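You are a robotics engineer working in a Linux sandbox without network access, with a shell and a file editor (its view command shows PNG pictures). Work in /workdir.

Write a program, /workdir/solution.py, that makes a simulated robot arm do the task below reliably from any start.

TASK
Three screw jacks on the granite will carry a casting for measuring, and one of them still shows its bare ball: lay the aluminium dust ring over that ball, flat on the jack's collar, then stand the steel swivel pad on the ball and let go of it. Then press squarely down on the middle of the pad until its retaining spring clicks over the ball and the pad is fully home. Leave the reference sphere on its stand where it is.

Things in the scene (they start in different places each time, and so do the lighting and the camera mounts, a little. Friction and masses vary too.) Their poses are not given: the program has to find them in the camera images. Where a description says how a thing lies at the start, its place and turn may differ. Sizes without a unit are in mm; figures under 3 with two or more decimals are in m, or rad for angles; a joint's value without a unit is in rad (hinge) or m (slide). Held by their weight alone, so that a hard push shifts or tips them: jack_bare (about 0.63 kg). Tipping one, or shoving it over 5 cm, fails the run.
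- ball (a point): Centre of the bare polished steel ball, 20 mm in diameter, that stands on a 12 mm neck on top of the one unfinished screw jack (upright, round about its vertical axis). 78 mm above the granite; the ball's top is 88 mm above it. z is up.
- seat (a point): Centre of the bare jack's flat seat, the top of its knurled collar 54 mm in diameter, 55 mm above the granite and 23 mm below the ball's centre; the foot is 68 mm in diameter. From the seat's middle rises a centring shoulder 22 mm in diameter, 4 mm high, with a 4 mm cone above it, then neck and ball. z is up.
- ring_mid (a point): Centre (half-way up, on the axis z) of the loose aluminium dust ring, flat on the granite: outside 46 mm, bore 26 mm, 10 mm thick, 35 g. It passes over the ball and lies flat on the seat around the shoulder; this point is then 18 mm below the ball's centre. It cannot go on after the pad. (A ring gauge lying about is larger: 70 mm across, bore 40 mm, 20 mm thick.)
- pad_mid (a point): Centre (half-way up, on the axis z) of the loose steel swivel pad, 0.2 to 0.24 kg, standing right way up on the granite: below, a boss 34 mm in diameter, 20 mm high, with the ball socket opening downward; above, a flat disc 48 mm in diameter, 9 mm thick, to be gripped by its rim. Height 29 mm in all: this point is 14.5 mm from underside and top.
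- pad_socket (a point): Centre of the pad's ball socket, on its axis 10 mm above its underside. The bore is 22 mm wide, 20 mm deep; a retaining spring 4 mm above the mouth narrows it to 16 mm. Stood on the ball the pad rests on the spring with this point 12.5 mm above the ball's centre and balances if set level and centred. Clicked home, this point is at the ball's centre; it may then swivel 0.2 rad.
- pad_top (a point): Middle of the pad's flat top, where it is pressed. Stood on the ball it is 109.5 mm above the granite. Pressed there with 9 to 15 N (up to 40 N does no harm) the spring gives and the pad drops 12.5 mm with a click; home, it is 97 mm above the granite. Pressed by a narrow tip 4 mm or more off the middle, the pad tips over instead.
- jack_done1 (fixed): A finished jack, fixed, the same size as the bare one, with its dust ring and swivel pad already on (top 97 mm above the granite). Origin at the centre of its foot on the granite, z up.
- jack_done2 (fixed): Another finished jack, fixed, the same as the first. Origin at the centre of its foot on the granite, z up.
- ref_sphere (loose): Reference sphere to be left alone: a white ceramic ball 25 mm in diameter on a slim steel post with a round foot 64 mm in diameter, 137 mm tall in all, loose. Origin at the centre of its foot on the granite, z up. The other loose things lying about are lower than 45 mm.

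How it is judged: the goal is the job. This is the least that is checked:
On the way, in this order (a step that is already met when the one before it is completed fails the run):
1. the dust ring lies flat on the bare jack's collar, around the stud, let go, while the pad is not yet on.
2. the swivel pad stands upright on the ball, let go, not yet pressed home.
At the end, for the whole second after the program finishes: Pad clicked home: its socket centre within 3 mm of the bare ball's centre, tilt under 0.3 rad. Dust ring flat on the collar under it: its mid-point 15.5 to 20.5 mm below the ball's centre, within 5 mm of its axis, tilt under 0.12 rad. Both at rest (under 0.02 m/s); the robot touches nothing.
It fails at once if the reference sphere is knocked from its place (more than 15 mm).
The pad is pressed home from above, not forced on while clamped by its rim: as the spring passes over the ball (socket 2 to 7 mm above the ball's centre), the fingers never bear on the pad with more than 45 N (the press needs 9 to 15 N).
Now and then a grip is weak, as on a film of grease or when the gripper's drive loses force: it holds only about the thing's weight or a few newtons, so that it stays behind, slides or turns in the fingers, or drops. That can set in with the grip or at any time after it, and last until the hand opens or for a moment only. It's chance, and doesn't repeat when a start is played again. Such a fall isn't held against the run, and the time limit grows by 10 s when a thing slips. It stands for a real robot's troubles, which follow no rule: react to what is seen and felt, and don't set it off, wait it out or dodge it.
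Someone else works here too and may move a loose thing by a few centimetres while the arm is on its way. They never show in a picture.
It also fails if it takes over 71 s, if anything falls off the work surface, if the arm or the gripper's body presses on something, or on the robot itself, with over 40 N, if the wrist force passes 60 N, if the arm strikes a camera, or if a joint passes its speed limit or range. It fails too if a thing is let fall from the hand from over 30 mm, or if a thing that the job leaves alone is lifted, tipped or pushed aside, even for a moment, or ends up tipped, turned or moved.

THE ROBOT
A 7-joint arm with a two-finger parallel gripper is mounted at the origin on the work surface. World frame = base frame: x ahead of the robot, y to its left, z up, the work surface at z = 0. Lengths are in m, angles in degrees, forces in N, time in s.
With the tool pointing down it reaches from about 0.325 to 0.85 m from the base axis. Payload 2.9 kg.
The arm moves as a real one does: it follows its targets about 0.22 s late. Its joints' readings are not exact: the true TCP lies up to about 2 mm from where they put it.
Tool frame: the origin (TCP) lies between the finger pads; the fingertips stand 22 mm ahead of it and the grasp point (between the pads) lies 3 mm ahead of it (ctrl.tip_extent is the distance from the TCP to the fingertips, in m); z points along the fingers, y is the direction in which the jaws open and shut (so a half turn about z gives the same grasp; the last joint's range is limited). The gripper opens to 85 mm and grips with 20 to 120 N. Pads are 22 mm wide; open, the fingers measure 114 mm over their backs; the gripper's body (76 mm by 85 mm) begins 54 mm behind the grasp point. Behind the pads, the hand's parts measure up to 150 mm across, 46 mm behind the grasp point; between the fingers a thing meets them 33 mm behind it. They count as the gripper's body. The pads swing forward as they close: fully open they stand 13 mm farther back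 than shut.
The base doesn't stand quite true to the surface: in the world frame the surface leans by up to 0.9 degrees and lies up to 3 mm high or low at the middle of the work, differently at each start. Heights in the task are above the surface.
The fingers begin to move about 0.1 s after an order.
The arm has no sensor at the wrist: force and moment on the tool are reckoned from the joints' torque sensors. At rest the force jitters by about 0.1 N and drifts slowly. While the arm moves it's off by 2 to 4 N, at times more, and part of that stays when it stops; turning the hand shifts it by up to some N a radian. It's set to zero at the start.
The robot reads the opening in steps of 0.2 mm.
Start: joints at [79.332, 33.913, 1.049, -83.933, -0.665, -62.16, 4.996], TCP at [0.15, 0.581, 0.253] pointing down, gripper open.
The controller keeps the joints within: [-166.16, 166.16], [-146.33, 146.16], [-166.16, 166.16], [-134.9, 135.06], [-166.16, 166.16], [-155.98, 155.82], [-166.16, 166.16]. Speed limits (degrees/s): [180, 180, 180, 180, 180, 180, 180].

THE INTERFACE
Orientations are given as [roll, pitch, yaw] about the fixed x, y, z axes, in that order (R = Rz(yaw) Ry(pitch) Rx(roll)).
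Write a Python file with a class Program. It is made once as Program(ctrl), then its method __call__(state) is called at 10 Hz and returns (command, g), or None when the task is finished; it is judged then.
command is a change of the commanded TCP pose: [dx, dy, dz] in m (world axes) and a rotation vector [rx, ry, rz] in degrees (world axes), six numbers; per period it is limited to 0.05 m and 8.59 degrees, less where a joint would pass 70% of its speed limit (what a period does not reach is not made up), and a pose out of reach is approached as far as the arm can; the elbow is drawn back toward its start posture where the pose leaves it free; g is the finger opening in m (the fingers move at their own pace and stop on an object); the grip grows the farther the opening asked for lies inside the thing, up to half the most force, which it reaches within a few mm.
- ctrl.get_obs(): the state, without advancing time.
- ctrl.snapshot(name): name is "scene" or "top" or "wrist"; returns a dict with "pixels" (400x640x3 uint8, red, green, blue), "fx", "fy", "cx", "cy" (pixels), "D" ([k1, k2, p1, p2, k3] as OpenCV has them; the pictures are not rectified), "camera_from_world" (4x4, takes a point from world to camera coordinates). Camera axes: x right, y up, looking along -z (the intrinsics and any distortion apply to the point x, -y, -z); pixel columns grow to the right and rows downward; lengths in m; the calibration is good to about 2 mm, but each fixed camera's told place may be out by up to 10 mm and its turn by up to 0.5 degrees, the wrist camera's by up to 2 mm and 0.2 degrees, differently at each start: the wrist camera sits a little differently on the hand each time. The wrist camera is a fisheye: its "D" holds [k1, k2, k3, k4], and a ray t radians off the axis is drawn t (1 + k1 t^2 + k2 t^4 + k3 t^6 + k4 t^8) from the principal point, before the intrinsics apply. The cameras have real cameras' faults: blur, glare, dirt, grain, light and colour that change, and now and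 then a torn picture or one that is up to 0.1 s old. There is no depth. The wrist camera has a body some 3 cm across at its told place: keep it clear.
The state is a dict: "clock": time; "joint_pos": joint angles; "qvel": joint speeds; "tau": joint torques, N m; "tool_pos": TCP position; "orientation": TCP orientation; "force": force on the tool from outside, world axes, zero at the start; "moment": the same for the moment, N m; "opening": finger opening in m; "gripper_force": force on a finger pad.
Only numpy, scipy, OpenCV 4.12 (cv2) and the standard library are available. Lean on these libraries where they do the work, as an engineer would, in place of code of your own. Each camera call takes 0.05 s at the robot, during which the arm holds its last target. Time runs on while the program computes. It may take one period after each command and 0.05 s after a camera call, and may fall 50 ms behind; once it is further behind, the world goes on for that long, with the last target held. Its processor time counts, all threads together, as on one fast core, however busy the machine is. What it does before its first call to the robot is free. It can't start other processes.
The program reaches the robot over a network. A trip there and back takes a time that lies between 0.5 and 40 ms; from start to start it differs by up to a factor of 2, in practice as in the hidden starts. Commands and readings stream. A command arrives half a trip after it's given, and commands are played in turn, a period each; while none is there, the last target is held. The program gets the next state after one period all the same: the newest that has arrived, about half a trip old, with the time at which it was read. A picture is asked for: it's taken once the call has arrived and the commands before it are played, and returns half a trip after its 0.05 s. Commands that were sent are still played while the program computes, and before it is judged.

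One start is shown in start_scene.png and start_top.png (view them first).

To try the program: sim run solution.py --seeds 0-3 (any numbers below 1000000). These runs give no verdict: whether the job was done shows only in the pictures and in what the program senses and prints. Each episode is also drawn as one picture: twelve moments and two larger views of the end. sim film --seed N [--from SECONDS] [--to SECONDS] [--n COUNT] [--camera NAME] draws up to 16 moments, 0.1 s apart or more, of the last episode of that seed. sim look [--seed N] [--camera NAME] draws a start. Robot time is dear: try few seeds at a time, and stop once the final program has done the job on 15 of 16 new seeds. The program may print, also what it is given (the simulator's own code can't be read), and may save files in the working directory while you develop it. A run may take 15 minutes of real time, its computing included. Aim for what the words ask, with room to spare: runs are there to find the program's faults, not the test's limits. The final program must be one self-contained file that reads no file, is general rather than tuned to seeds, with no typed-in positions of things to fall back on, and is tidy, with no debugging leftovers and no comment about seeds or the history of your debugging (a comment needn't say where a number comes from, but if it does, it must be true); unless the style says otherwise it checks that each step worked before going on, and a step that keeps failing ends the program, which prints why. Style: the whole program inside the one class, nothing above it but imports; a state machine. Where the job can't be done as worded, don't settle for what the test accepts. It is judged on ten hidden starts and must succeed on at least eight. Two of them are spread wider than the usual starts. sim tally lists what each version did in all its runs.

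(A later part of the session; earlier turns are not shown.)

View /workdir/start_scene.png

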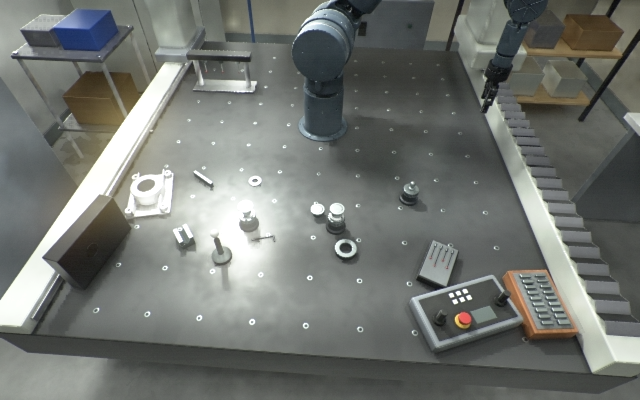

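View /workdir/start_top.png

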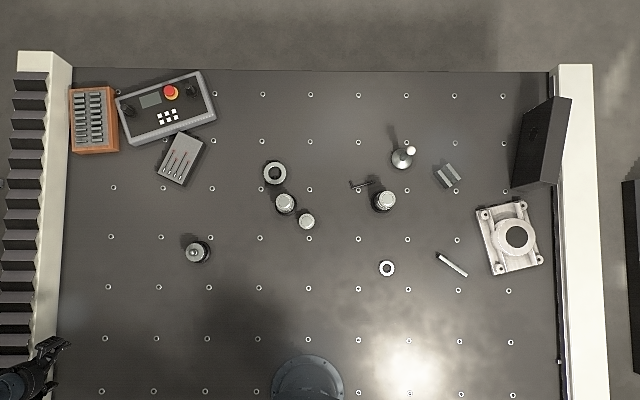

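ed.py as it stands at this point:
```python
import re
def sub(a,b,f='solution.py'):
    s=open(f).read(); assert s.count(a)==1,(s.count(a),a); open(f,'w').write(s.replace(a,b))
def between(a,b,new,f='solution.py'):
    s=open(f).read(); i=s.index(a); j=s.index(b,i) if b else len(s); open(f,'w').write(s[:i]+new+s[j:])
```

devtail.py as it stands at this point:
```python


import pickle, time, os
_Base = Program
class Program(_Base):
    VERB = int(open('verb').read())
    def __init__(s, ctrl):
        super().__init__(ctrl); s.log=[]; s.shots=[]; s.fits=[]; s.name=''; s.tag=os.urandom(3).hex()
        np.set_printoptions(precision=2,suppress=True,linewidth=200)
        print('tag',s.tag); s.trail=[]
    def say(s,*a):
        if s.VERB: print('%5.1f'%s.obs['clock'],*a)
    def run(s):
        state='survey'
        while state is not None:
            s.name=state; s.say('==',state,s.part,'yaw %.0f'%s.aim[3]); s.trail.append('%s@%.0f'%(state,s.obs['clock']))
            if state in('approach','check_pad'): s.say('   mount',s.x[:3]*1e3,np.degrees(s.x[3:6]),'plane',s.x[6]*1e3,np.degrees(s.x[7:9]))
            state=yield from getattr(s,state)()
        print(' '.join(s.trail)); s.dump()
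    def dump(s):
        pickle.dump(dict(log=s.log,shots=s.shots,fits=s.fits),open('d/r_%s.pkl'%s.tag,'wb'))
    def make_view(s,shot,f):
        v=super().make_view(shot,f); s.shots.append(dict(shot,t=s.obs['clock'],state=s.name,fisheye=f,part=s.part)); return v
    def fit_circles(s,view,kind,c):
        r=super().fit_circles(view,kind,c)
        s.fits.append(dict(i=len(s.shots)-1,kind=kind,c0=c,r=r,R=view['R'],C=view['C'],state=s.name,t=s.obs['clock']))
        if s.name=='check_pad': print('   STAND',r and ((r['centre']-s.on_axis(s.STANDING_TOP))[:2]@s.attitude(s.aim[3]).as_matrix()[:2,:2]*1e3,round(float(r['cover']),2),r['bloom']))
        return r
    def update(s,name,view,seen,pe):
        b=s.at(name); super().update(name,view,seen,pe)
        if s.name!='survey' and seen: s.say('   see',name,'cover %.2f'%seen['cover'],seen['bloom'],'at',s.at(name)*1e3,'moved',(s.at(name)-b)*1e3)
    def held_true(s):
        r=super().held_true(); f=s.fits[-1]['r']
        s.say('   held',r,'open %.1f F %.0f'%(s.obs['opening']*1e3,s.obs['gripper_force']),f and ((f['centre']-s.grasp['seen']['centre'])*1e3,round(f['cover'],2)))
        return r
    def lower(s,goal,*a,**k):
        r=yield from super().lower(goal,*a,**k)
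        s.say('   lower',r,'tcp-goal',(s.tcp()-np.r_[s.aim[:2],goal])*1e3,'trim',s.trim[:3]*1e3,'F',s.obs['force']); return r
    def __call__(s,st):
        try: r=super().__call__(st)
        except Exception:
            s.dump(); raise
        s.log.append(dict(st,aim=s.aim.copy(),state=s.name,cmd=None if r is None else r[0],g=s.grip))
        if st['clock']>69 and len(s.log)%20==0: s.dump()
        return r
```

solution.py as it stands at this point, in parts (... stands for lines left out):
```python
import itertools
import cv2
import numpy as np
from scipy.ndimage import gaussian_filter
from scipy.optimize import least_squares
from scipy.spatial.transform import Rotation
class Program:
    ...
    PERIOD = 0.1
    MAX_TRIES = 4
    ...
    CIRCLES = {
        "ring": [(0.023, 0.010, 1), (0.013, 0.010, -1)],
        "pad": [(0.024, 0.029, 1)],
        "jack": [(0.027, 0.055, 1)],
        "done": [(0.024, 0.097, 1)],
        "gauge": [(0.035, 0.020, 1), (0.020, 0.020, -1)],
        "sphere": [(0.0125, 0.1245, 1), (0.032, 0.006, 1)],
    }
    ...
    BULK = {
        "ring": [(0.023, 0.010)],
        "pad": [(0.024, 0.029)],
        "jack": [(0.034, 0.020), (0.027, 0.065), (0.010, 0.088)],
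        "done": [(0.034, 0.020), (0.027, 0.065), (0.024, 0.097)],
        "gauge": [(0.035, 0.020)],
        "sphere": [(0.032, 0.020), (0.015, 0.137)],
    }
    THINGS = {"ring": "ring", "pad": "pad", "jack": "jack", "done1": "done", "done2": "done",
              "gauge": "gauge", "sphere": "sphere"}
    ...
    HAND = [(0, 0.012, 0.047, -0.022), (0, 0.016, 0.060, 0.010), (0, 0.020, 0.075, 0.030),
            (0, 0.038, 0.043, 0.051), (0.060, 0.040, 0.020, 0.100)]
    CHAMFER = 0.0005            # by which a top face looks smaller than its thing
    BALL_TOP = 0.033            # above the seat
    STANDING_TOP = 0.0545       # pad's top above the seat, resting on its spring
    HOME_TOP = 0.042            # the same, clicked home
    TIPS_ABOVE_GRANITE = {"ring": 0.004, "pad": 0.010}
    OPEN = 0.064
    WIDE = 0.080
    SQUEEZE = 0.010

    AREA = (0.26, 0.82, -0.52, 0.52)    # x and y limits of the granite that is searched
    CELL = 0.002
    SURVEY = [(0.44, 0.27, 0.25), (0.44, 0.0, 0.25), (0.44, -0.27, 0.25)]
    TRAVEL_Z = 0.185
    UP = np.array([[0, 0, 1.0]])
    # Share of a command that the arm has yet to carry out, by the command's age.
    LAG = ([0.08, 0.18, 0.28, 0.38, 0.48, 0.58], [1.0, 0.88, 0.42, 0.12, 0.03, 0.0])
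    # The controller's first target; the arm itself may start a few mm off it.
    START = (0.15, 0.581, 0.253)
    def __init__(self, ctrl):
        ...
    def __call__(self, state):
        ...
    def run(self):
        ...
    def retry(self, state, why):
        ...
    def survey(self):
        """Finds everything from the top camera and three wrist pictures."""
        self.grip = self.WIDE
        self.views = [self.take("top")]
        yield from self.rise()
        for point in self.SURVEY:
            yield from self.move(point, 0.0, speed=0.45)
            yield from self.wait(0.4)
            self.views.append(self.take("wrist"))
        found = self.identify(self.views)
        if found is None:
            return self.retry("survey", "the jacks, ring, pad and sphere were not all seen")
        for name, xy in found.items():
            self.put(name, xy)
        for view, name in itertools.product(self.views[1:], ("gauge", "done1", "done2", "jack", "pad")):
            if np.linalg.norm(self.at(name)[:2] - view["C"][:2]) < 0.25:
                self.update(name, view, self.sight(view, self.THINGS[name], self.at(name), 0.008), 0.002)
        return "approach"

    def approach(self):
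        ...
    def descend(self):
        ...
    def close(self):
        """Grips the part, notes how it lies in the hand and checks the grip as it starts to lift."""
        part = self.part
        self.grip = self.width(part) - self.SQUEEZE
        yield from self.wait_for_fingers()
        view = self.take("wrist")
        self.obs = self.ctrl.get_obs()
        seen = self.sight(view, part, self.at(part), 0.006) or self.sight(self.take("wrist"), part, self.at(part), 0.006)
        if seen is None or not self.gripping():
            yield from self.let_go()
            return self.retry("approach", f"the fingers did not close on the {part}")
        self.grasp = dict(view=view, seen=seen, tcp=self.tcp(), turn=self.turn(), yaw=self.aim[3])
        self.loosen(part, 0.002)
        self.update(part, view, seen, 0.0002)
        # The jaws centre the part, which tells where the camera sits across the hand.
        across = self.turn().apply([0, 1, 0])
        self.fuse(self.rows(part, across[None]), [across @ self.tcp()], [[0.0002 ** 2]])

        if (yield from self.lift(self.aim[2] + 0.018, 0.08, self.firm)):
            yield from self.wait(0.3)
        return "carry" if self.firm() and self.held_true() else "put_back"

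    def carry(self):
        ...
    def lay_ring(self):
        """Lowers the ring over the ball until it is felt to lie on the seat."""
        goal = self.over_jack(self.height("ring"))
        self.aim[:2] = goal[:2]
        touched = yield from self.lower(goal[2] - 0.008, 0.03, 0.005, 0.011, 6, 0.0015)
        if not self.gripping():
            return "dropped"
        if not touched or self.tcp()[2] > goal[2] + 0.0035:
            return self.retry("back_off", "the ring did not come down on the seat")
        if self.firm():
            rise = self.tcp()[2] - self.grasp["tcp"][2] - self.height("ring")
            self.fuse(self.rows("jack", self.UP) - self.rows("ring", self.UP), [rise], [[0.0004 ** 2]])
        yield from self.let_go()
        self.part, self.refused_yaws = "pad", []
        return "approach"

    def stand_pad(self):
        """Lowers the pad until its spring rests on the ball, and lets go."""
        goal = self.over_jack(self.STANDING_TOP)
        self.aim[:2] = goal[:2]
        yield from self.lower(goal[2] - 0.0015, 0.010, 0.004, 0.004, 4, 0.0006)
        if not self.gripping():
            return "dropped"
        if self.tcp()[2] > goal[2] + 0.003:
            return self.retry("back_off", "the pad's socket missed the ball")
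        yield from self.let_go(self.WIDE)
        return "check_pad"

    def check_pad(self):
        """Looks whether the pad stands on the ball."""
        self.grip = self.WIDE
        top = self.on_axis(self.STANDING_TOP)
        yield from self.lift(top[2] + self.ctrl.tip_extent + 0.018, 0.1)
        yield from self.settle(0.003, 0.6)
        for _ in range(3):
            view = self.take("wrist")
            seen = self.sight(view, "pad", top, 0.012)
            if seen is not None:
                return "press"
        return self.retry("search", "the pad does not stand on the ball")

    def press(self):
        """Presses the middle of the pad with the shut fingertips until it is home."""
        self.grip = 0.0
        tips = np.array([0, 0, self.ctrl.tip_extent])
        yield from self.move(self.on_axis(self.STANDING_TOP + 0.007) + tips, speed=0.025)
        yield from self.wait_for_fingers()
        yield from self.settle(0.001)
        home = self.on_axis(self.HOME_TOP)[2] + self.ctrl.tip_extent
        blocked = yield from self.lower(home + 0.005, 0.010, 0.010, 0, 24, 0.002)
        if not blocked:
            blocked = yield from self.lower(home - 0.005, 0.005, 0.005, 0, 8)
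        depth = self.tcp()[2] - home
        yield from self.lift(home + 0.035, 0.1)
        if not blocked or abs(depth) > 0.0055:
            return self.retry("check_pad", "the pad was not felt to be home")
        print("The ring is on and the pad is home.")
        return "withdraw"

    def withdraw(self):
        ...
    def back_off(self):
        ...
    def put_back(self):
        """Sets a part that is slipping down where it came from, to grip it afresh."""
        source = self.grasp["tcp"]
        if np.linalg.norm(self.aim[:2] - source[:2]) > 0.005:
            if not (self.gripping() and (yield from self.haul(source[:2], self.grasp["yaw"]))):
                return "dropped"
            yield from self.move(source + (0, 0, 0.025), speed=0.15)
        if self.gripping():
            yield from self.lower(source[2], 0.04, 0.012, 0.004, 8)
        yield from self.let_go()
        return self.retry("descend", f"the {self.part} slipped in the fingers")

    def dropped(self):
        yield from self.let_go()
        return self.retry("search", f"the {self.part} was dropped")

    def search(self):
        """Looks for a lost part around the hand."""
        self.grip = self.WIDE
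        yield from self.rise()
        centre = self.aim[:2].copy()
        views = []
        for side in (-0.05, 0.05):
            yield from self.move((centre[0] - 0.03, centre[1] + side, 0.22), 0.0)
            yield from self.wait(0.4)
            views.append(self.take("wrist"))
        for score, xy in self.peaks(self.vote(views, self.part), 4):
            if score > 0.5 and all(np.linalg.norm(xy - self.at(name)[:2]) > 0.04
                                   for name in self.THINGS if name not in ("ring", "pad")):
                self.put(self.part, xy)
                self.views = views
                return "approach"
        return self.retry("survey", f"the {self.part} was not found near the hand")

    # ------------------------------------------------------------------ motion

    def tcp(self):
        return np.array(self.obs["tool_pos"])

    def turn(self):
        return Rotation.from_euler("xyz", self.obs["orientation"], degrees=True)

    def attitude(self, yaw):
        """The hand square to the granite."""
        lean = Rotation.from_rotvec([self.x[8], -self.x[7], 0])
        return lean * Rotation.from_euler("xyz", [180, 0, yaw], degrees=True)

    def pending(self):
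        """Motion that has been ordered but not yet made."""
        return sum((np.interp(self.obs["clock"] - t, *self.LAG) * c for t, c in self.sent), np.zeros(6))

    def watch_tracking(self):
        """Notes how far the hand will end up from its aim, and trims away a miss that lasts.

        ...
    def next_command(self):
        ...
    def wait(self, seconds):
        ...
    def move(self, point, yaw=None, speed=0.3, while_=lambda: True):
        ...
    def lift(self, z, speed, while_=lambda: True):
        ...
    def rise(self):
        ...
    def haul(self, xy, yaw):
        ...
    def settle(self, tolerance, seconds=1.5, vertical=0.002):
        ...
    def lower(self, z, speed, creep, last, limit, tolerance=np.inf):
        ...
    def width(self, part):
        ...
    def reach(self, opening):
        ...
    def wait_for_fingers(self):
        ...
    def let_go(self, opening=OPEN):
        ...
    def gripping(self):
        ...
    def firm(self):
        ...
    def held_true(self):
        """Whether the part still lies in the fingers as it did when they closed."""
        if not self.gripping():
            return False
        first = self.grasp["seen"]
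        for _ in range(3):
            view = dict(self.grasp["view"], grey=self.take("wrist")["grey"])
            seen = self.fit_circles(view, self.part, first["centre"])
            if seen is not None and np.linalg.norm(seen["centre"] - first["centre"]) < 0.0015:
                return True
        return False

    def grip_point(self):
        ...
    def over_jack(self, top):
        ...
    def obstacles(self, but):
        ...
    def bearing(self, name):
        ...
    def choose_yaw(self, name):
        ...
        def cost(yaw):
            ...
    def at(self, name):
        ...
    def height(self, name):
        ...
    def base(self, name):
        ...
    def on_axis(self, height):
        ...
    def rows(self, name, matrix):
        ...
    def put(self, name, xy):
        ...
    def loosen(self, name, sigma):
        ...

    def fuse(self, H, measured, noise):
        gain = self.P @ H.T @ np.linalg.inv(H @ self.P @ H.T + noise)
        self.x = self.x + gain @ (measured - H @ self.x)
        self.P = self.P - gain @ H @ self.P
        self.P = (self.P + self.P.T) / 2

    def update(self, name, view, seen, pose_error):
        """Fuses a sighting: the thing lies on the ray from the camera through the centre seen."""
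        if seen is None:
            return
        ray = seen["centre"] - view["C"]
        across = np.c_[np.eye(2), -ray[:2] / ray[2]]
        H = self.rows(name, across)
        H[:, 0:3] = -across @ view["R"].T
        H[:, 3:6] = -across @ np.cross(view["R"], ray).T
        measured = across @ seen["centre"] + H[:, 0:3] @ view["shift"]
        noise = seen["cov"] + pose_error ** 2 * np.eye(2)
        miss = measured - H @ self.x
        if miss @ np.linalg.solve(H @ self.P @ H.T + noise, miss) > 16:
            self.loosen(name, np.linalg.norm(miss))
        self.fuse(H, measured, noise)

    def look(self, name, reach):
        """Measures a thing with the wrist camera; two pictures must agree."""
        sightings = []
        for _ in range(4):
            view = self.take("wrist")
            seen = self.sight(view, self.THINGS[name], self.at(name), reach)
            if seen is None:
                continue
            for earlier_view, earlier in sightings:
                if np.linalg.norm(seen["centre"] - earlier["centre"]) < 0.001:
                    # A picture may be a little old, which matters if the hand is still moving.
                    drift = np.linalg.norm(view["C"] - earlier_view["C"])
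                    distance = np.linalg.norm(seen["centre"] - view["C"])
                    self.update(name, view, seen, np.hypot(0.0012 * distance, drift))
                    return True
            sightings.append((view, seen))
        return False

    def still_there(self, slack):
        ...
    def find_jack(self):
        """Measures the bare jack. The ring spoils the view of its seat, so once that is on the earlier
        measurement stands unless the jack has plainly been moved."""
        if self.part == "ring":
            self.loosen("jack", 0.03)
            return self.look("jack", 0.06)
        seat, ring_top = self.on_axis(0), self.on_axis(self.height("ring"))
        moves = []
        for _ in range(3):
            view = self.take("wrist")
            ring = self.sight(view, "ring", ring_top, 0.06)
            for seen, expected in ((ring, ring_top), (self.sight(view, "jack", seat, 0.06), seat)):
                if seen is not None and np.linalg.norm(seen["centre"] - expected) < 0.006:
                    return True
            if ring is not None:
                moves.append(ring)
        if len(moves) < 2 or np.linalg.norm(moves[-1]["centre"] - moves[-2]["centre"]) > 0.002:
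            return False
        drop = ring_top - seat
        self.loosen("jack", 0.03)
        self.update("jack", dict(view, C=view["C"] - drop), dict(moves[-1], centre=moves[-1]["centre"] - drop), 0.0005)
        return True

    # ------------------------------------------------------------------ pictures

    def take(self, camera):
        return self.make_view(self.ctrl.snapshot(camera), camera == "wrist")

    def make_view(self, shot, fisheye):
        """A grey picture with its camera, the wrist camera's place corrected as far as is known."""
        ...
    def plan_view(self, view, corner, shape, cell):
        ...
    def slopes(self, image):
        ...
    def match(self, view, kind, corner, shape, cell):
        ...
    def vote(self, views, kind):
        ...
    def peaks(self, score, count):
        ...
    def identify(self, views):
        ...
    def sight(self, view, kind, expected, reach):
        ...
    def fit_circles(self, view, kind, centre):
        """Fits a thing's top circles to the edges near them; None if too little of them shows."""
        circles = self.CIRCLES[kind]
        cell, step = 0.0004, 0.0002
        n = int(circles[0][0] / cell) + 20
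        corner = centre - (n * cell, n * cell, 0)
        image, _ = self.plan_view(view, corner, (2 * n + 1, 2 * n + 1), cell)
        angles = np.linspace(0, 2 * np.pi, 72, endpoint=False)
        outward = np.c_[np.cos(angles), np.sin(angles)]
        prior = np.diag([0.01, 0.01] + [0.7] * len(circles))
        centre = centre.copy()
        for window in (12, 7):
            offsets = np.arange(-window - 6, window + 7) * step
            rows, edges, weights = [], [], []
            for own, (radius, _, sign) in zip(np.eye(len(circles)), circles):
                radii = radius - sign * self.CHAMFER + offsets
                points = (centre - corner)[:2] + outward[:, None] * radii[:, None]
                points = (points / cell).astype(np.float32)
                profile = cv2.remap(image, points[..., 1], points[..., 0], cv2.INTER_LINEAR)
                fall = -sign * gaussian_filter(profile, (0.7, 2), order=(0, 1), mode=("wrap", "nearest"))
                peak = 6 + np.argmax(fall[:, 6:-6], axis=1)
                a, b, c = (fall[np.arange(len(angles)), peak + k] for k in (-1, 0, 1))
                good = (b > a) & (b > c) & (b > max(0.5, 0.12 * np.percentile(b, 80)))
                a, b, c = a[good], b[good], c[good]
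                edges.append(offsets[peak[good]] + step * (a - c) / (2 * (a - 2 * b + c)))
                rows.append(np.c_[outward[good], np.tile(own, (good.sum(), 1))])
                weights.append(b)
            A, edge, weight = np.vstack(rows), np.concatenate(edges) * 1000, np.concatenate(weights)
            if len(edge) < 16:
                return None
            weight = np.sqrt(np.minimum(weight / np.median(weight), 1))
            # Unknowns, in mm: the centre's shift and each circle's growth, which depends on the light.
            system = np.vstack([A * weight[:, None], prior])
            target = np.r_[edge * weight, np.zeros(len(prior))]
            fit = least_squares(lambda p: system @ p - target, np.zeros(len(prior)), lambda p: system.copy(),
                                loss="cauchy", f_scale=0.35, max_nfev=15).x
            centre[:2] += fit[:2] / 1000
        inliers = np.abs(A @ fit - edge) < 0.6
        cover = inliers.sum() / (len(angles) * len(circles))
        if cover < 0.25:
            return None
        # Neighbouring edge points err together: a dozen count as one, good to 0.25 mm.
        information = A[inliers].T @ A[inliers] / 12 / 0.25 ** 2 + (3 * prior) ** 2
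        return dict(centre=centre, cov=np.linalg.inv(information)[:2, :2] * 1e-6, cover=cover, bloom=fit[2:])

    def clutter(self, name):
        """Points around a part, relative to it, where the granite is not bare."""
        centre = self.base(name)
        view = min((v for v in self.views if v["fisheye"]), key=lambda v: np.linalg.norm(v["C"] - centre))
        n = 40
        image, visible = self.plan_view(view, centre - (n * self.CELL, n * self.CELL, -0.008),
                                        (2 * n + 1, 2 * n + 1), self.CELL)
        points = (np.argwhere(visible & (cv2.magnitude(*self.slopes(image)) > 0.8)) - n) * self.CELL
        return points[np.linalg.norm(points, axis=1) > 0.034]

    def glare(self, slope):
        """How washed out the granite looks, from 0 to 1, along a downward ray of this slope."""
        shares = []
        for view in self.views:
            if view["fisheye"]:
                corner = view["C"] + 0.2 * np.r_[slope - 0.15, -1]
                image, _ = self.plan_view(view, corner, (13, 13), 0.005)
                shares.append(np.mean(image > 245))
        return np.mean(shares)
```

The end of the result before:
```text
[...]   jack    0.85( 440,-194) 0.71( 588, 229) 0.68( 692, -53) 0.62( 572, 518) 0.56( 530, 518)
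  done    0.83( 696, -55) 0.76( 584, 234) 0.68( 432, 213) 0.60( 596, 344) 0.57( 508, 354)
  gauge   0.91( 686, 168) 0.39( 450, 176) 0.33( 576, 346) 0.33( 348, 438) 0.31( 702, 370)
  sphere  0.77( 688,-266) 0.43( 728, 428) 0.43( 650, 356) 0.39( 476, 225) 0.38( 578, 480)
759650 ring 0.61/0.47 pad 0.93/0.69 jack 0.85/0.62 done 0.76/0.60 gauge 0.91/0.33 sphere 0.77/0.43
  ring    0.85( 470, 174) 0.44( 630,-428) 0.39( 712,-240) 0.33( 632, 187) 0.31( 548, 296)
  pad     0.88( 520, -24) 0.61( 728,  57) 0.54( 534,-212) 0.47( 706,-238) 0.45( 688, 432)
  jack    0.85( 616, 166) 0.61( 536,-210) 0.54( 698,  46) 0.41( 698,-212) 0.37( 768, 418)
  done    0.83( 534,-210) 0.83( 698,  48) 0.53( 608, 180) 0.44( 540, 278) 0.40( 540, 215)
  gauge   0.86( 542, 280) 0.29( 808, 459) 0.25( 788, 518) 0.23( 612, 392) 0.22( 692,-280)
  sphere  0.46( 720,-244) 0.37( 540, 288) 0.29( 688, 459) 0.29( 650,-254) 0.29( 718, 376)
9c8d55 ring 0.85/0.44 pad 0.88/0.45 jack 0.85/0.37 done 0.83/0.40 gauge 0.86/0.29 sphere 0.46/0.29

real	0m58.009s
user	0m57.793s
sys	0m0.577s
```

```bash
cd /workdir; python3 - <<'E'
from ed import *
sub("[(0.44, 0.27, 0.25), (0.44, 0.0, 0.25), (0.44, -0.27, 0.25)]","[(0.46, 0.27, 0.26), (0.47, 0.0, 0.26), (0.48, -0.27, 0.26)]")
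between('''        self.grip = self.WIDE
        self.views = [self.take("top")]''','''        found = self.identify''','''        aside = (0, 0.1, -0.1, 0.05)[self.tries.get((self.part, "survey"), 0)]
        self.views = yield from self.photograph(np.add(self.SURVEY, (0, aside, 0)))
''')
sub('''    def look(self, name''','''    def photograph(self, points):
        """A picture from the top camera and one from the wrist at each point."""
        self.grip = self.WIDE
        views = [self.take("top")]
        yield from self.rise()
        for point in points:
            yield from self.move(point, 0.0, 0.45)
            yield from self.wait(0.4)
            views.append(self.take("wrist"))
        return views

    def look(self, name''')
between("    def dropped(self):","    # ------------------------------------------------------------------ motion",'''    def dropped(self):
        """A part lost right above the ball may have fallen into place."""
        yield from self.let_go()
        if np.linalg.norm((self.tcp() - self.at("jack"))[:2]) > 0.012:
            return self.retry("search", f"the {self.part} was dropped")
        return self.retry("feel_ring" if self.part == "ring" else "check_pad", f"the {self.part} fell over the jack")

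    def feel_ring(self):
        """Closes the fingers just above the seat to learn whether the ring lies there."""
        goal = self.on_axis(0.003 + self.reach(self.width("ring")))
        yield from self.move(np.r_[goal[:2], self.aim[2]], speed=0.05)
        blocked = yield from self.lower(goal[2], 0.03, 0.007, 0.012, 6, 0.002)
        if not blocked:
            self.grip = self.width("ring") - self.SQUEEZE
            yield from self.wait_for_fingers()
            if self.gripping():
                touched = yield from self.lower(goal[2] - 0.008, 0.005, 0.005, 0, 6)
                if touched:
                    return "release_ring"
        yield from self.let_go()
        return self.retry("search", "the ring is not on the seat")

    def search(self):
        """Looks for a lost part on the granite, first around the hand and then everywhere."""
        x, y = self.aim[:2]
        nearby = [(max(x - 0.03, 0.38), y + side, 0.22) for side in (-0.05, 0.05)]
        for points in (nearby, self.SURVEY):
            views = (yield from self.photograph(points))[1:]
            for score, xy in self.peaks(self.vote(views, self.part), 5):
                if score > 0.58 and all(np.linalg.norm(xy - self.at(name)[:2]) > 0.042
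                                        for name in self.THINGS if name not in ("ring", "pad")):
                    self.put(self.part, xy)
                    self.views, self.refused_yaws = views + self.views, []
                    return "approach"
        return self.retry("search", f"the {self.part} cannot be found lying flat on the granite")

''')
sub('''        yield from self.let_go()
        self.part, self.refused_yaws = "pad", []''','''        return "release_ring"

    def release_ring(self):
        yield from self.let_go()
        self.part, self.refused_yaws = "pad", []''')
sub("goal[2] - 0.0015, 0.010, 0.004, 0.004, 4, 0.0006)","goal[2] - 0.003, 0.010, 0.004, 0.0055, 4, 0.0006)")
between('''        for _ in range(3):
            view = self.take("wrist")
            seen = self.sight(view, "pad", top''','    def press(self)','''        if not any(self.sight(self.take("wrist"), "pad", top, 0.012) for _ in range(3)):
            print("The pad cannot be made out on the ball; feeling for it.")
        return "press"

''')
sub('''        if not blocked or abs(depth) > 0.0055:
''','''        if not blocked:
            return self.retry("search", "the pad is not on the ball")
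        if depth > 0.0055:
''')
sub('"the pad was not felt to be home"','"the pad did not click home"')
sub("yield from self.lower(source[2], 0.04, 0.012, 0.004, 8)",'''# It may have slid down the fingers by as much as they overlap it.
            slide = self.height(self.part) - self.TIPS_ABOVE_GRANITE[self.part]
            yield from self.lower(source[2], 0.04, 0.008, slide - 0.003, 6)''')
between("        seat, ring_top = self.on_axis(0)","    # ------------------------------------------------------------------ pictures",'''        seat, ring_top = self.on_axis(0), self.on_axis(self.height("ring"))
        trusted = self.P[self.slot["jack"], self.slot["jack"]][0, 0] < 0.004 ** 2
        rings = []
        for _ in range(4):
            view = self.take("wrist")
            ring = self.sight(view, "ring", ring_top, 0.06)
            for seen, expected in ((ring, ring_top), (self.sight(view, "jack", seat, 0.06), seat)):
                if trusted and seen and np.linalg.norm(seen["centre"] - expected) < 0.005:
                    return True
            if ring and any(np.linalg.norm(ring["centre"] - other) < 0.001 for other in rings):
                self.loosen("jack", 0.03)
                self.update("jack", view, ring, 0.0005, ring_top - seat)
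                return True
            if ring:
                rings.append(ring["centre"])
        return False

''')
sub("def update(self, name, view, seen, pose_error):\n        \"\"\"Fuses a sighting: the thing lies on the ray from the camera through the centre seen.\"\"\"","def update(self, name, view, seen, pose_error, offset=0):\n        \"\"\"Fuses a sighting: the thing, plus the offset, lies on the ray through the centre seen.\"\"\"")
sub('measured = across @ seen["centre"] +','measured = across @ (seen["centre"] - offset) +')
sub("def update(s,name,view,seen,pe):\n        b=s.at(name); super().update(name,view,seen,pe)","def update(s,name,view,seen,*a):\n        b=s.at(name); super().update(name,view,seen,*a)",'devtail.py')
between("    def clutter(self","    def glare(",'''    def clutter(self, name):
        """Points around a part, relative to it, where the granite is not bare."""
        centre, n = self.base(name), 40
        shape = (2 * n + 1, 2 * n + 1)
        edges = np.zeros(shape, bool)
        # The nearest picture that shows a point has the last word on it.
        for view in sorted(self.views, key=lambda v: -np.linalg.norm(v["C"] - centre)):
            if view["fisheye"]:
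                image, visible = self.plan_view(view, centre - (n * self.CELL, n * self.CELL, -0.008), shape, self.CELL)
                edges = np.where(visible, cv2.magnitude(*self.slopes(image)) > 0.8, edges)
        points = (np.argwhere(edges) - n) * self.CELL
        return points[np.linalg.norm(points, axis=1) > 0.034]

''')
sub(', cover=cover, bloom=fit[2:])',')')
sub("seen['cover'],seen['bloom']","0",'devtail.py')
sub(",round(f['cover'],2)))",",))",'devtail.py')
sub(",round(float(r['cover']),2),r['bloom']))",",))",'devtail.py')
sub("print('   STAND'","print('   STAND'",'devtail.py')
E
cat > yw.py <<'E'
import pickle,glob,cv2,numpy as np,sys
from solution import Program
T=[]
for t in '168258 391558 456f6c 4a9a2f 535357 6d5e67 759650 8b47e9 9b90b8 d11972 d22467 d4d1a4 d5e60a fd13ff 2c1810 9c8d55'.split():
    sh=pickle.load(open('d/r_%s.pkl'%t,'rb'))['shots'][:4];p=Program(None)
    p.views=[p.make_view(s,s['fisheye']) for s in sh]
    for n,xy in p.identify(p.views).items(): p.put(n,xy)
    p.aim=np.zeros(4)
    for part in('ring','pad'):
        p.part=part;c=p.base(part);yaw=p.choose_yaw(part);v=min(p.views[1:],key=lambda v:np.linalg.norm(v['C']-c))
        im=cv2.cvtColor(p.plan_view(v,c-(.115,.115,-.008),(230,230),.001)[0].astype('u1'),cv2.COLOR_GRAY2BGR)
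        for q in p.clutter(part): cv2.circle(im,(int(q[1]*1e3+115),int(q[0]*1e3+115)),0,(0,0,255))
        A=p.attitude(yaw).as_matrix()[:2,:2]
        for k,(x,hx,hy,u) in enumerate(p.HAND):
            P=np.array([[x+a*hx,b*hy] for a,b in((1,1),(1,-1),(-1,-1),(-1,1))])@A.T
            cv2.polylines(im,[(P[:,::-1]*1e3+115).astype(np.int32)],True,(0,255,0) if k==0 else (255,150,0))
        T.append(im)
cv2.imwrite('w.png',np.vstack([np.hstack(T[i:i+8]) for i in range(0,32,8)]))
E
python3 yw.py; sed -n 1,330p solution.py
```

View /workdir/w.png

```text
import itertools

import cv2
import numpy as np
from scipy.ndimage import gaussian_filter
from scipy.optimize import least_squares
from scipy.spatial.transform import Rotation


class Program:
    """Lays the dust ring on the bare jack, stands the swivel pad on its ball and presses it home.

    A state machine: each state is a generator that yields once per control period and
    returns the name of the next state. Lengths are in m, angles in degrees, forces in N.
    """

    PERIOD = 0.1
    MAX_TRIES = 4

    # Circles that show each kind of thing: (radius, height, +1 if brighter inside, else -1).
    # The centre of the first one is the thing's reference point.
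    CIRCLES = {
        "ring": [(0.023, 0.010, 1), (0.013, 0.010, -1)],
        "pad": [(0.024, 0.029, 1)],
        "jack": [(0.027, 0.055, 1)],
        "done": [(0.024, 0.097, 1)],
        "gauge": [(0.035, 0.020, 1), (0.020, 0.020, -1)],
        "sphere": [(0.0125, 0.1245, 1), (0.032, 0.006, 1)],
    }
    # Upright cylinders that enclose each kind of thing: (radius, top).
    BULK = {
        "ring": [(0.023, 0.010)],
        "pad": [(0.024, 0.029)],
        "jack": [(0.034, 0.020), (0.027, 0.065), (0.010, 0.088)],
        "done": [(0.034, 0.020), (0.027, 0.065), (0.024, 0.097)],
        "gauge": [(0.035, 0.020)],
        "sphere": [(0.032, 0.020), (0.015, 0.137)],
    }
    THINGS = {"ring": "ring", "pad": "pad", "jack": "jack", "done1": "done", "done2": "done",
              "gauge": "gauge", "sphere": "sphere"}
    # Boxes that enclose the hand: (centre x, half x, half y, underside above the TCP).
    HAND = [(0, 0.012, 0.047, -0.022), (0, 0.016, 0.060, 0.010), (0, 0.020, 0.075, 0.030),
            (0, 0.038, 0.043, 0.051), (0.060, 0.040, 0.020, 0.100)]

    CHAMFER = 0.0005            # by which a top face looks smaller than its thing
    BALL_TOP = 0.033            # above the seat
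    STANDING_TOP = 0.0545       # pad's top above the seat, resting on its spring
    HOME_TOP = 0.042            # the same, clicked home
    TIPS_ABOVE_GRANITE = {"ring": 0.004, "pad": 0.010}
    OPEN = 0.064
    WIDE = 0.080
    SQUEEZE = 0.010

    AREA = (0.26, 0.82, -0.52, 0.52)    # x and y limits of the granite that is searched
    CELL = 0.002
    SURVEY = [(0.46, 0.27, 0.26), (0.47, 0.0, 0.26), (0.48, -0.27, 0.26)]
    TRAVEL_Z = 0.185
    UP = np.array([[0, 0, 1.0]])
    # Share of a command that the arm has yet to carry out, by the command's age.
    LAG = ([0.08, 0.18, 0.28, 0.38, 0.48, 0.58], [1.0, 0.88, 0.42, 0.12, 0.03, 0.0])
    # The controller's first target; the arm itself may start a few mm off it.
    START = (0.15, 0.581, 0.253)

    def __init__(self, ctrl):
        cv2.setNumThreads(1)
        self.ctrl = ctrl
        self.obs = None
        self.machine = self.run()
        self.aim = None             # x, y, z and yaw that the hand should have
        self.target = None          # position and turn that the controller has been given
        self.trim = np.zeros(6)
        self.misses = []
        self.sent = []
        self.command = None
        self.grip = self.OPEN
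        self.part = "ring"
        self.tries = {}
        self.refused_yaws = []
        self.views = []
        self.grasp = None
        self.jack_yaw = None
        # Kalman filter: wrist camera's shift and turn, surface height and slopes, then each thing.
        self.slot = {name: slice(9 + 3 * i, 12 + 3 * i) for i, name in enumerate(self.THINGS)}
        self.x = np.zeros(9 + 3 * len(self.THINGS))
        self.P = np.zeros((self.x.size, self.x.size))
        self.P[:9, :9] = np.diag([0.0017] * 3 + [0.002] * 3 + [0.003, 0.009, 0.009]) ** 2

    def __call__(self, state):
        self.obs = state
        if self.aim is None:
            at_start = np.linalg.norm(self.tcp() - self.START) < 0.02
            self.aim = np.r_[self.START if at_start else self.tcp(), state["orientation"][2]]
            self.target = self.aim[:3].copy(), self.attitude(self.aim[3])
        else:
            self.sent = self.sent[-7:] + [(state["clock"] - self.PERIOD, self.command)]
        self.watch_tracking()
        try:
            next(self.machine)
        except StopIteration:
            return None
        self.command = self.next_command()
        return self.command.copy(), self.grip

    # ------------------------------------------------------------------ states

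    def run(self):
        state = "survey"
        while state is not None:
            state = yield from getattr(self, state)()

    def retry(self, state, why):
        """Goes on to `state` after a failed step, or ends the program if it keeps failing."""
        key = (self.part, state)
        self.tries[key] = self.tries.get(key, 0) + 1
        if self.tries[key] >= self.MAX_TRIES:
            print(f"Stopped: {why}, and trying again has not helped.")
            return "withdraw"
        print(f"{self.obs['clock']:.1f} s: {why}; trying again.")
        return state

    def survey(self):
        """Finds everything from the top camera and three wrist pictures."""
        aside = (0, 0.1, -0.1, 0.05)[self.tries.get((self.part, "survey"), 0)]
        self.views = yield from self.photograph(np.add(self.SURVEY, (0, aside, 0)))
        found = self.identify(self.views)
        if found is None:
            return self.retry("survey", "the jacks, ring, pad and sphere were not all seen")
        for name, xy in found.items():
            self.put(name, xy)
        for view, name in itertools.product(self.views[1:], ("gauge", "done1", "done2", "jack", "pad")):
            if np.linalg.norm(self.at(name)[:2] - view["C"][:2]) < 0.25:
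                self.update(name, view, self.sight(view, self.THINGS[name], self.at(name), 0.008), 0.002)
        return "approach"

    def approach(self):
        """Travels to the part and turns the hand so that it will clear the things around it."""
        part = self.part
        self.grip = self.OPEN
        yield from self.rise()
        yield from self.move(np.r_[self.at(part)[:2], self.TRAVEL_Z], self.choose_yaw(part), 0.45)
        yield from self.settle(0.004, 0.8)
        before = self.at(part)
        self.loosen(part, 0.03)
        if not self.look(part, 0.07):
            return self.retry("search", f"the {part} is not where it was")
        if np.linalg.norm(self.at(part) - before) > 0.008:
            self.views = self.views + [self.take("wrist")]
            yield from self.move(np.r_[self.at(part)[:2], self.TRAVEL_Z], self.choose_yaw(part))
        return "descend"

    def descend(self):
        """Brings the open fingers down around the part, looking again before and after."""
        part = self.part
        yield from self.move(self.grip_point() + (0, 0, 0.035), speed=0.16)
        yield from self.settle(0.002)
        if not self.still_there(0.006):
            return self.retry("approach", f"the {part} has moved")
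        goal = self.grip_point()
        self.aim[:2] = goal[:2]
        blocked = yield from self.lower(goal[2], 0.05, 0.012, 0.003, 7, 0.003)
        if not self.still_there(0.005):
            return self.retry("approach", f"the {part} has moved")
        if blocked:
            self.refused_yaws.append(self.aim[3])
            return self.retry("approach", f"the fingers met something beside the {part}")
        return "close"

    def close(self):
        """Grips the part, notes how it lies in the hand and checks the grip as it starts to lift."""
        part = self.part
        self.grip = self.width(part) - self.SQUEEZE
        yield from self.wait_for_fingers()
        view = self.take("wrist")
        self.obs = self.ctrl.get_obs()
        seen = self.sight(view, part, self.at(part), 0.006) or self.sight(self.take("wrist"), part, self.at(part), 0.006)
        if seen is None or not self.gripping():
            yield from self.let_go()
            return self.retry("approach", f"the fingers did not close on the {part}")
        self.grasp = dict(view=view, seen=seen, tcp=self.tcp(), turn=self.turn(), yaw=self.aim[3])
        self.loosen(part, 0.002)
        self.update(part, view, seen, 0.0002)
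        # The jaws centre the part, which tells where the camera sits across the hand.
        across = self.turn().apply([0, 1, 0])
        self.fuse(self.rows(part, across[None]), [across @ self.tcp()], [[0.0002 ** 2]])

        if (yield from self.lift(self.aim[2] + 0.018, 0.08, self.firm)):
            yield from self.wait(0.3)
        return "carry" if self.firm() and self.held_true() else "put_back"

    def carry(self):
        """Carries the part to the jack, measures the jack and lines the part up above the ball."""
        if self.part == "ring":
            # The pad is set down at the same turn, so that the camera's errors cancel.
            self.jack_yaw = self.choose_yaw("jack")
        ahead = self.attitude(self.jack_yaw).apply([1, 0, 0])
        outlook = self.at("jack")[:2] - 0.035 * ahead[:2]
        if not (yield from self.haul(outlook, self.jack_yaw)):
            return "dropped"
        yield from self.settle(0.003, 0.8)
        seen = self.find_jack()
        if not self.held_true():
            return "put_back"
        if not seen:
            self.jack_yaw += 40 * np.sign(self.bearing("jack") - self.jack_yaw + 0.1)
            return self.retry("carry", "the bare jack cannot be seen")

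        above = self.over_jack(self.BALL_TOP + 0.008 + self.height(self.part))
        for point, speed in ((np.r_[above[:2], self.aim[2]], 0.12), (above, 0.05)):
            if not (yield from self.move(point, None, speed, self.gripping)):
                return "dropped"
        yield from self.settle(0.001)
        if self.part == "ring":
            self.look("jack", 0)
        if not self.held_true():
            return "put_back"
        return "lay_ring" if self.part == "ring" else "stand_pad"

    def lay_ring(self):
        """Lowers the ring over the ball until it is felt to lie on the seat."""
        goal = self.over_jack(self.height("ring"))
        self.aim[:2] = goal[:2]
        touched = yield from self.lower(goal[2] - 0.008, 0.03, 0.005, 0.011, 6, 0.0015)
        if not self.gripping():
            return "dropped"
        if not touched or self.tcp()[2] > goal[2] + 0.0035:
            return self.retry("back_off", "the ring did not come down on the seat")
        if self.firm():
            rise = self.tcp()[2] - self.grasp["tcp"][2] - self.height("ring")
            self.fuse(self.rows("jack", self.UP) - self.rows("ring", self.UP), [rise], [[0.0004 ** 2]])
        return "release_ring"

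    def release_ring(self):
        yield from self.let_go()
        self.part, self.refused_yaws = "pad", []
        return "approach"

    def stand_pad(self):
        """Lowers the pad until its spring rests on the ball, and lets go."""
        goal = self.over_jack(self.STANDING_TOP)
        self.aim[:2] = goal[:2]
        yield from self.lower(goal[2] - 0.003, 0.010, 0.004, 0.0055, 4, 0.0006)
        if not self.gripping():
            return "dropped"
        if self.tcp()[2] > goal[2] + 0.003:
            return self.retry("back_off", "the pad's socket missed the ball")
        yield from self.let_go(self.WIDE)
        return "check_pad"

    def check_pad(self):
        """Looks whether the pad stands on the ball."""
        self.grip = self.WIDE
        top = self.on_axis(self.STANDING_TOP)
        yield from self.lift(top[2] + self.ctrl.tip_extent + 0.018, 0.1)
        yield from self.settle(0.003, 0.6)
        if not any(self.sight(self.take("wrist"), "pad", top, 0.012) for _ in range(3)):
            print("The pad cannot be made out on the ball; feeling for it.")
        return "press"

    def press(self):
        """Presses the middle of the pad with the shut fingertips until it is home."""
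        self.grip = 0.0
        tips = np.array([0, 0, self.ctrl.tip_extent])
        yield from self.move(self.on_axis(self.STANDING_TOP + 0.007) + tips, speed=0.025)
        yield from self.wait_for_fingers()
        yield from self.settle(0.001)
        home = self.on_axis(self.HOME_TOP)[2] + self.ctrl.tip_extent
        blocked = yield from self.lower(home + 0.005, 0.010, 0.010, 0, 24, 0.002)
        if not blocked:
            blocked = yield from self.lower(home - 0.005, 0.005, 0.005, 0, 8)
        depth = self.tcp()[2] - home
        yield from self.lift(home + 0.035, 0.1)
        if not blocked:
            return self.retry("search", "the pad is not on the ball")
        if depth > 0.0055:
            return self.retry("check_pad", "the pad did not click home")
        print("The ring is on and the pad is home.")
        return "withdraw"

    def withdraw(self):
        yield from self.move(self.aim[:3] + (0, 0, 0.02))
        yield from self.wait(0.3)

    def back_off(self):
        """Lifts the part clear of the ball, to measure the jack afresh."""
        yield from self.lift(self.over_jack(0.075)[2], 0.08)
        self.loosen("jack", 0.005)
        return "carry"

    def put_back(self):
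        """Sets a part that is slipping down where it came from, to grip it afresh."""
        source = self.grasp["tcp"]
        if np.linalg.norm(self.aim[:2] - source[:2]) > 0.005:
            if not (self.gripping() and (yield from self.haul(source[:2], self.grasp["yaw"]))):
                return "dropped"
            yield from self.move(source + (0, 0, 0.025), speed=0.15)
        if self.gripping():
            # It may have slid down the fingers by as much as they overlap it.
            slide = self.height(self.part) - self.TIPS_ABOVE_GRANITE[self.part]
            yield from self.lower(source[2], 0.04, 0.008, slide - 0.003, 6)
        yield from self.let_go()
        return self.retry("descend", f"the {self.part} slipped in the fingers")

    def dropped(self):
        """A part lost right above the ball may have fallen into place."""
        yield from self.let_go()
        if np.linalg.norm((self.tcp() - self.at("jack"))[:2]) > 0.012:
            return self.retry("search", f"the {self.part} was dropped")
        return self.retry("feel_ring" if self.part == "ring" else "check_pad", f"the {self.part} fell over the jack")

    def feel_ring(self):
        """Closes the fingers just above the seat to learn whether the ring lies there."""
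        goal = self.on_axis(0.003 + self.reach(self.width("ring")))
        yield from self.move(np.r_[goal[:2], self.aim[2]], speed=0.05)
        blocked = yield from self.lower(goal[2], 0.03, 0.007, 0.012, 6, 0.002)
        if not blocked:
            self.grip = self.width("ring") - self.SQUEEZE
            yield from self.wait_for_fingers()
            if self.gripping():
                touched = yield from self.lower(goal[2] - 0.008, 0.005, 0.005, 0, 6)
                if touched:
                    return "release_ring"
        yield from self.let_go()
        return self.retry("search", "the ring is not on the seat")

    def search(self):
        """Looks for a lost part on the granite, first around the hand and then everywhere."""
        x, y = self.aim[:2]
        nearby = [(max(x - 0.03, 0.38), y + side, 0.22) for side in (-0.05, 0.05)]
        for points in (nearby, self.SURVEY):
            views = (yield from self.photograph(points))[1:]
Traceback (most recent call last):
  File "/workdir/yw.py", line 10, in <module>
    p.part=part;c=p.base(part);yaw=p.choose_yaw(part);v=min(p.views[1:],key=lambda v:np.linalg.norm(v['C']-c))
                                   ~~~~~~~~~~~~^^^^^^
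  File "/workdir/solution.py", line 523, in choose_yaw
    height = self.reach(self.OPEN) + (self.height("jack") if name == "jack" else self.TIPS_ABOVE_GRANITE[name])
             ~~~~~~~~~~^^^^^^^^^^^
  File "/workdir/solution.py", line 468, in reach
    return self.ctrl.tip_extent - 0.013 * (opening / 0.085) ** 2.7
           ^^^^^^^^^^^^^^^^^^^^
AttributeError: 'NoneType' object has no attribute 'tip_extent'
```

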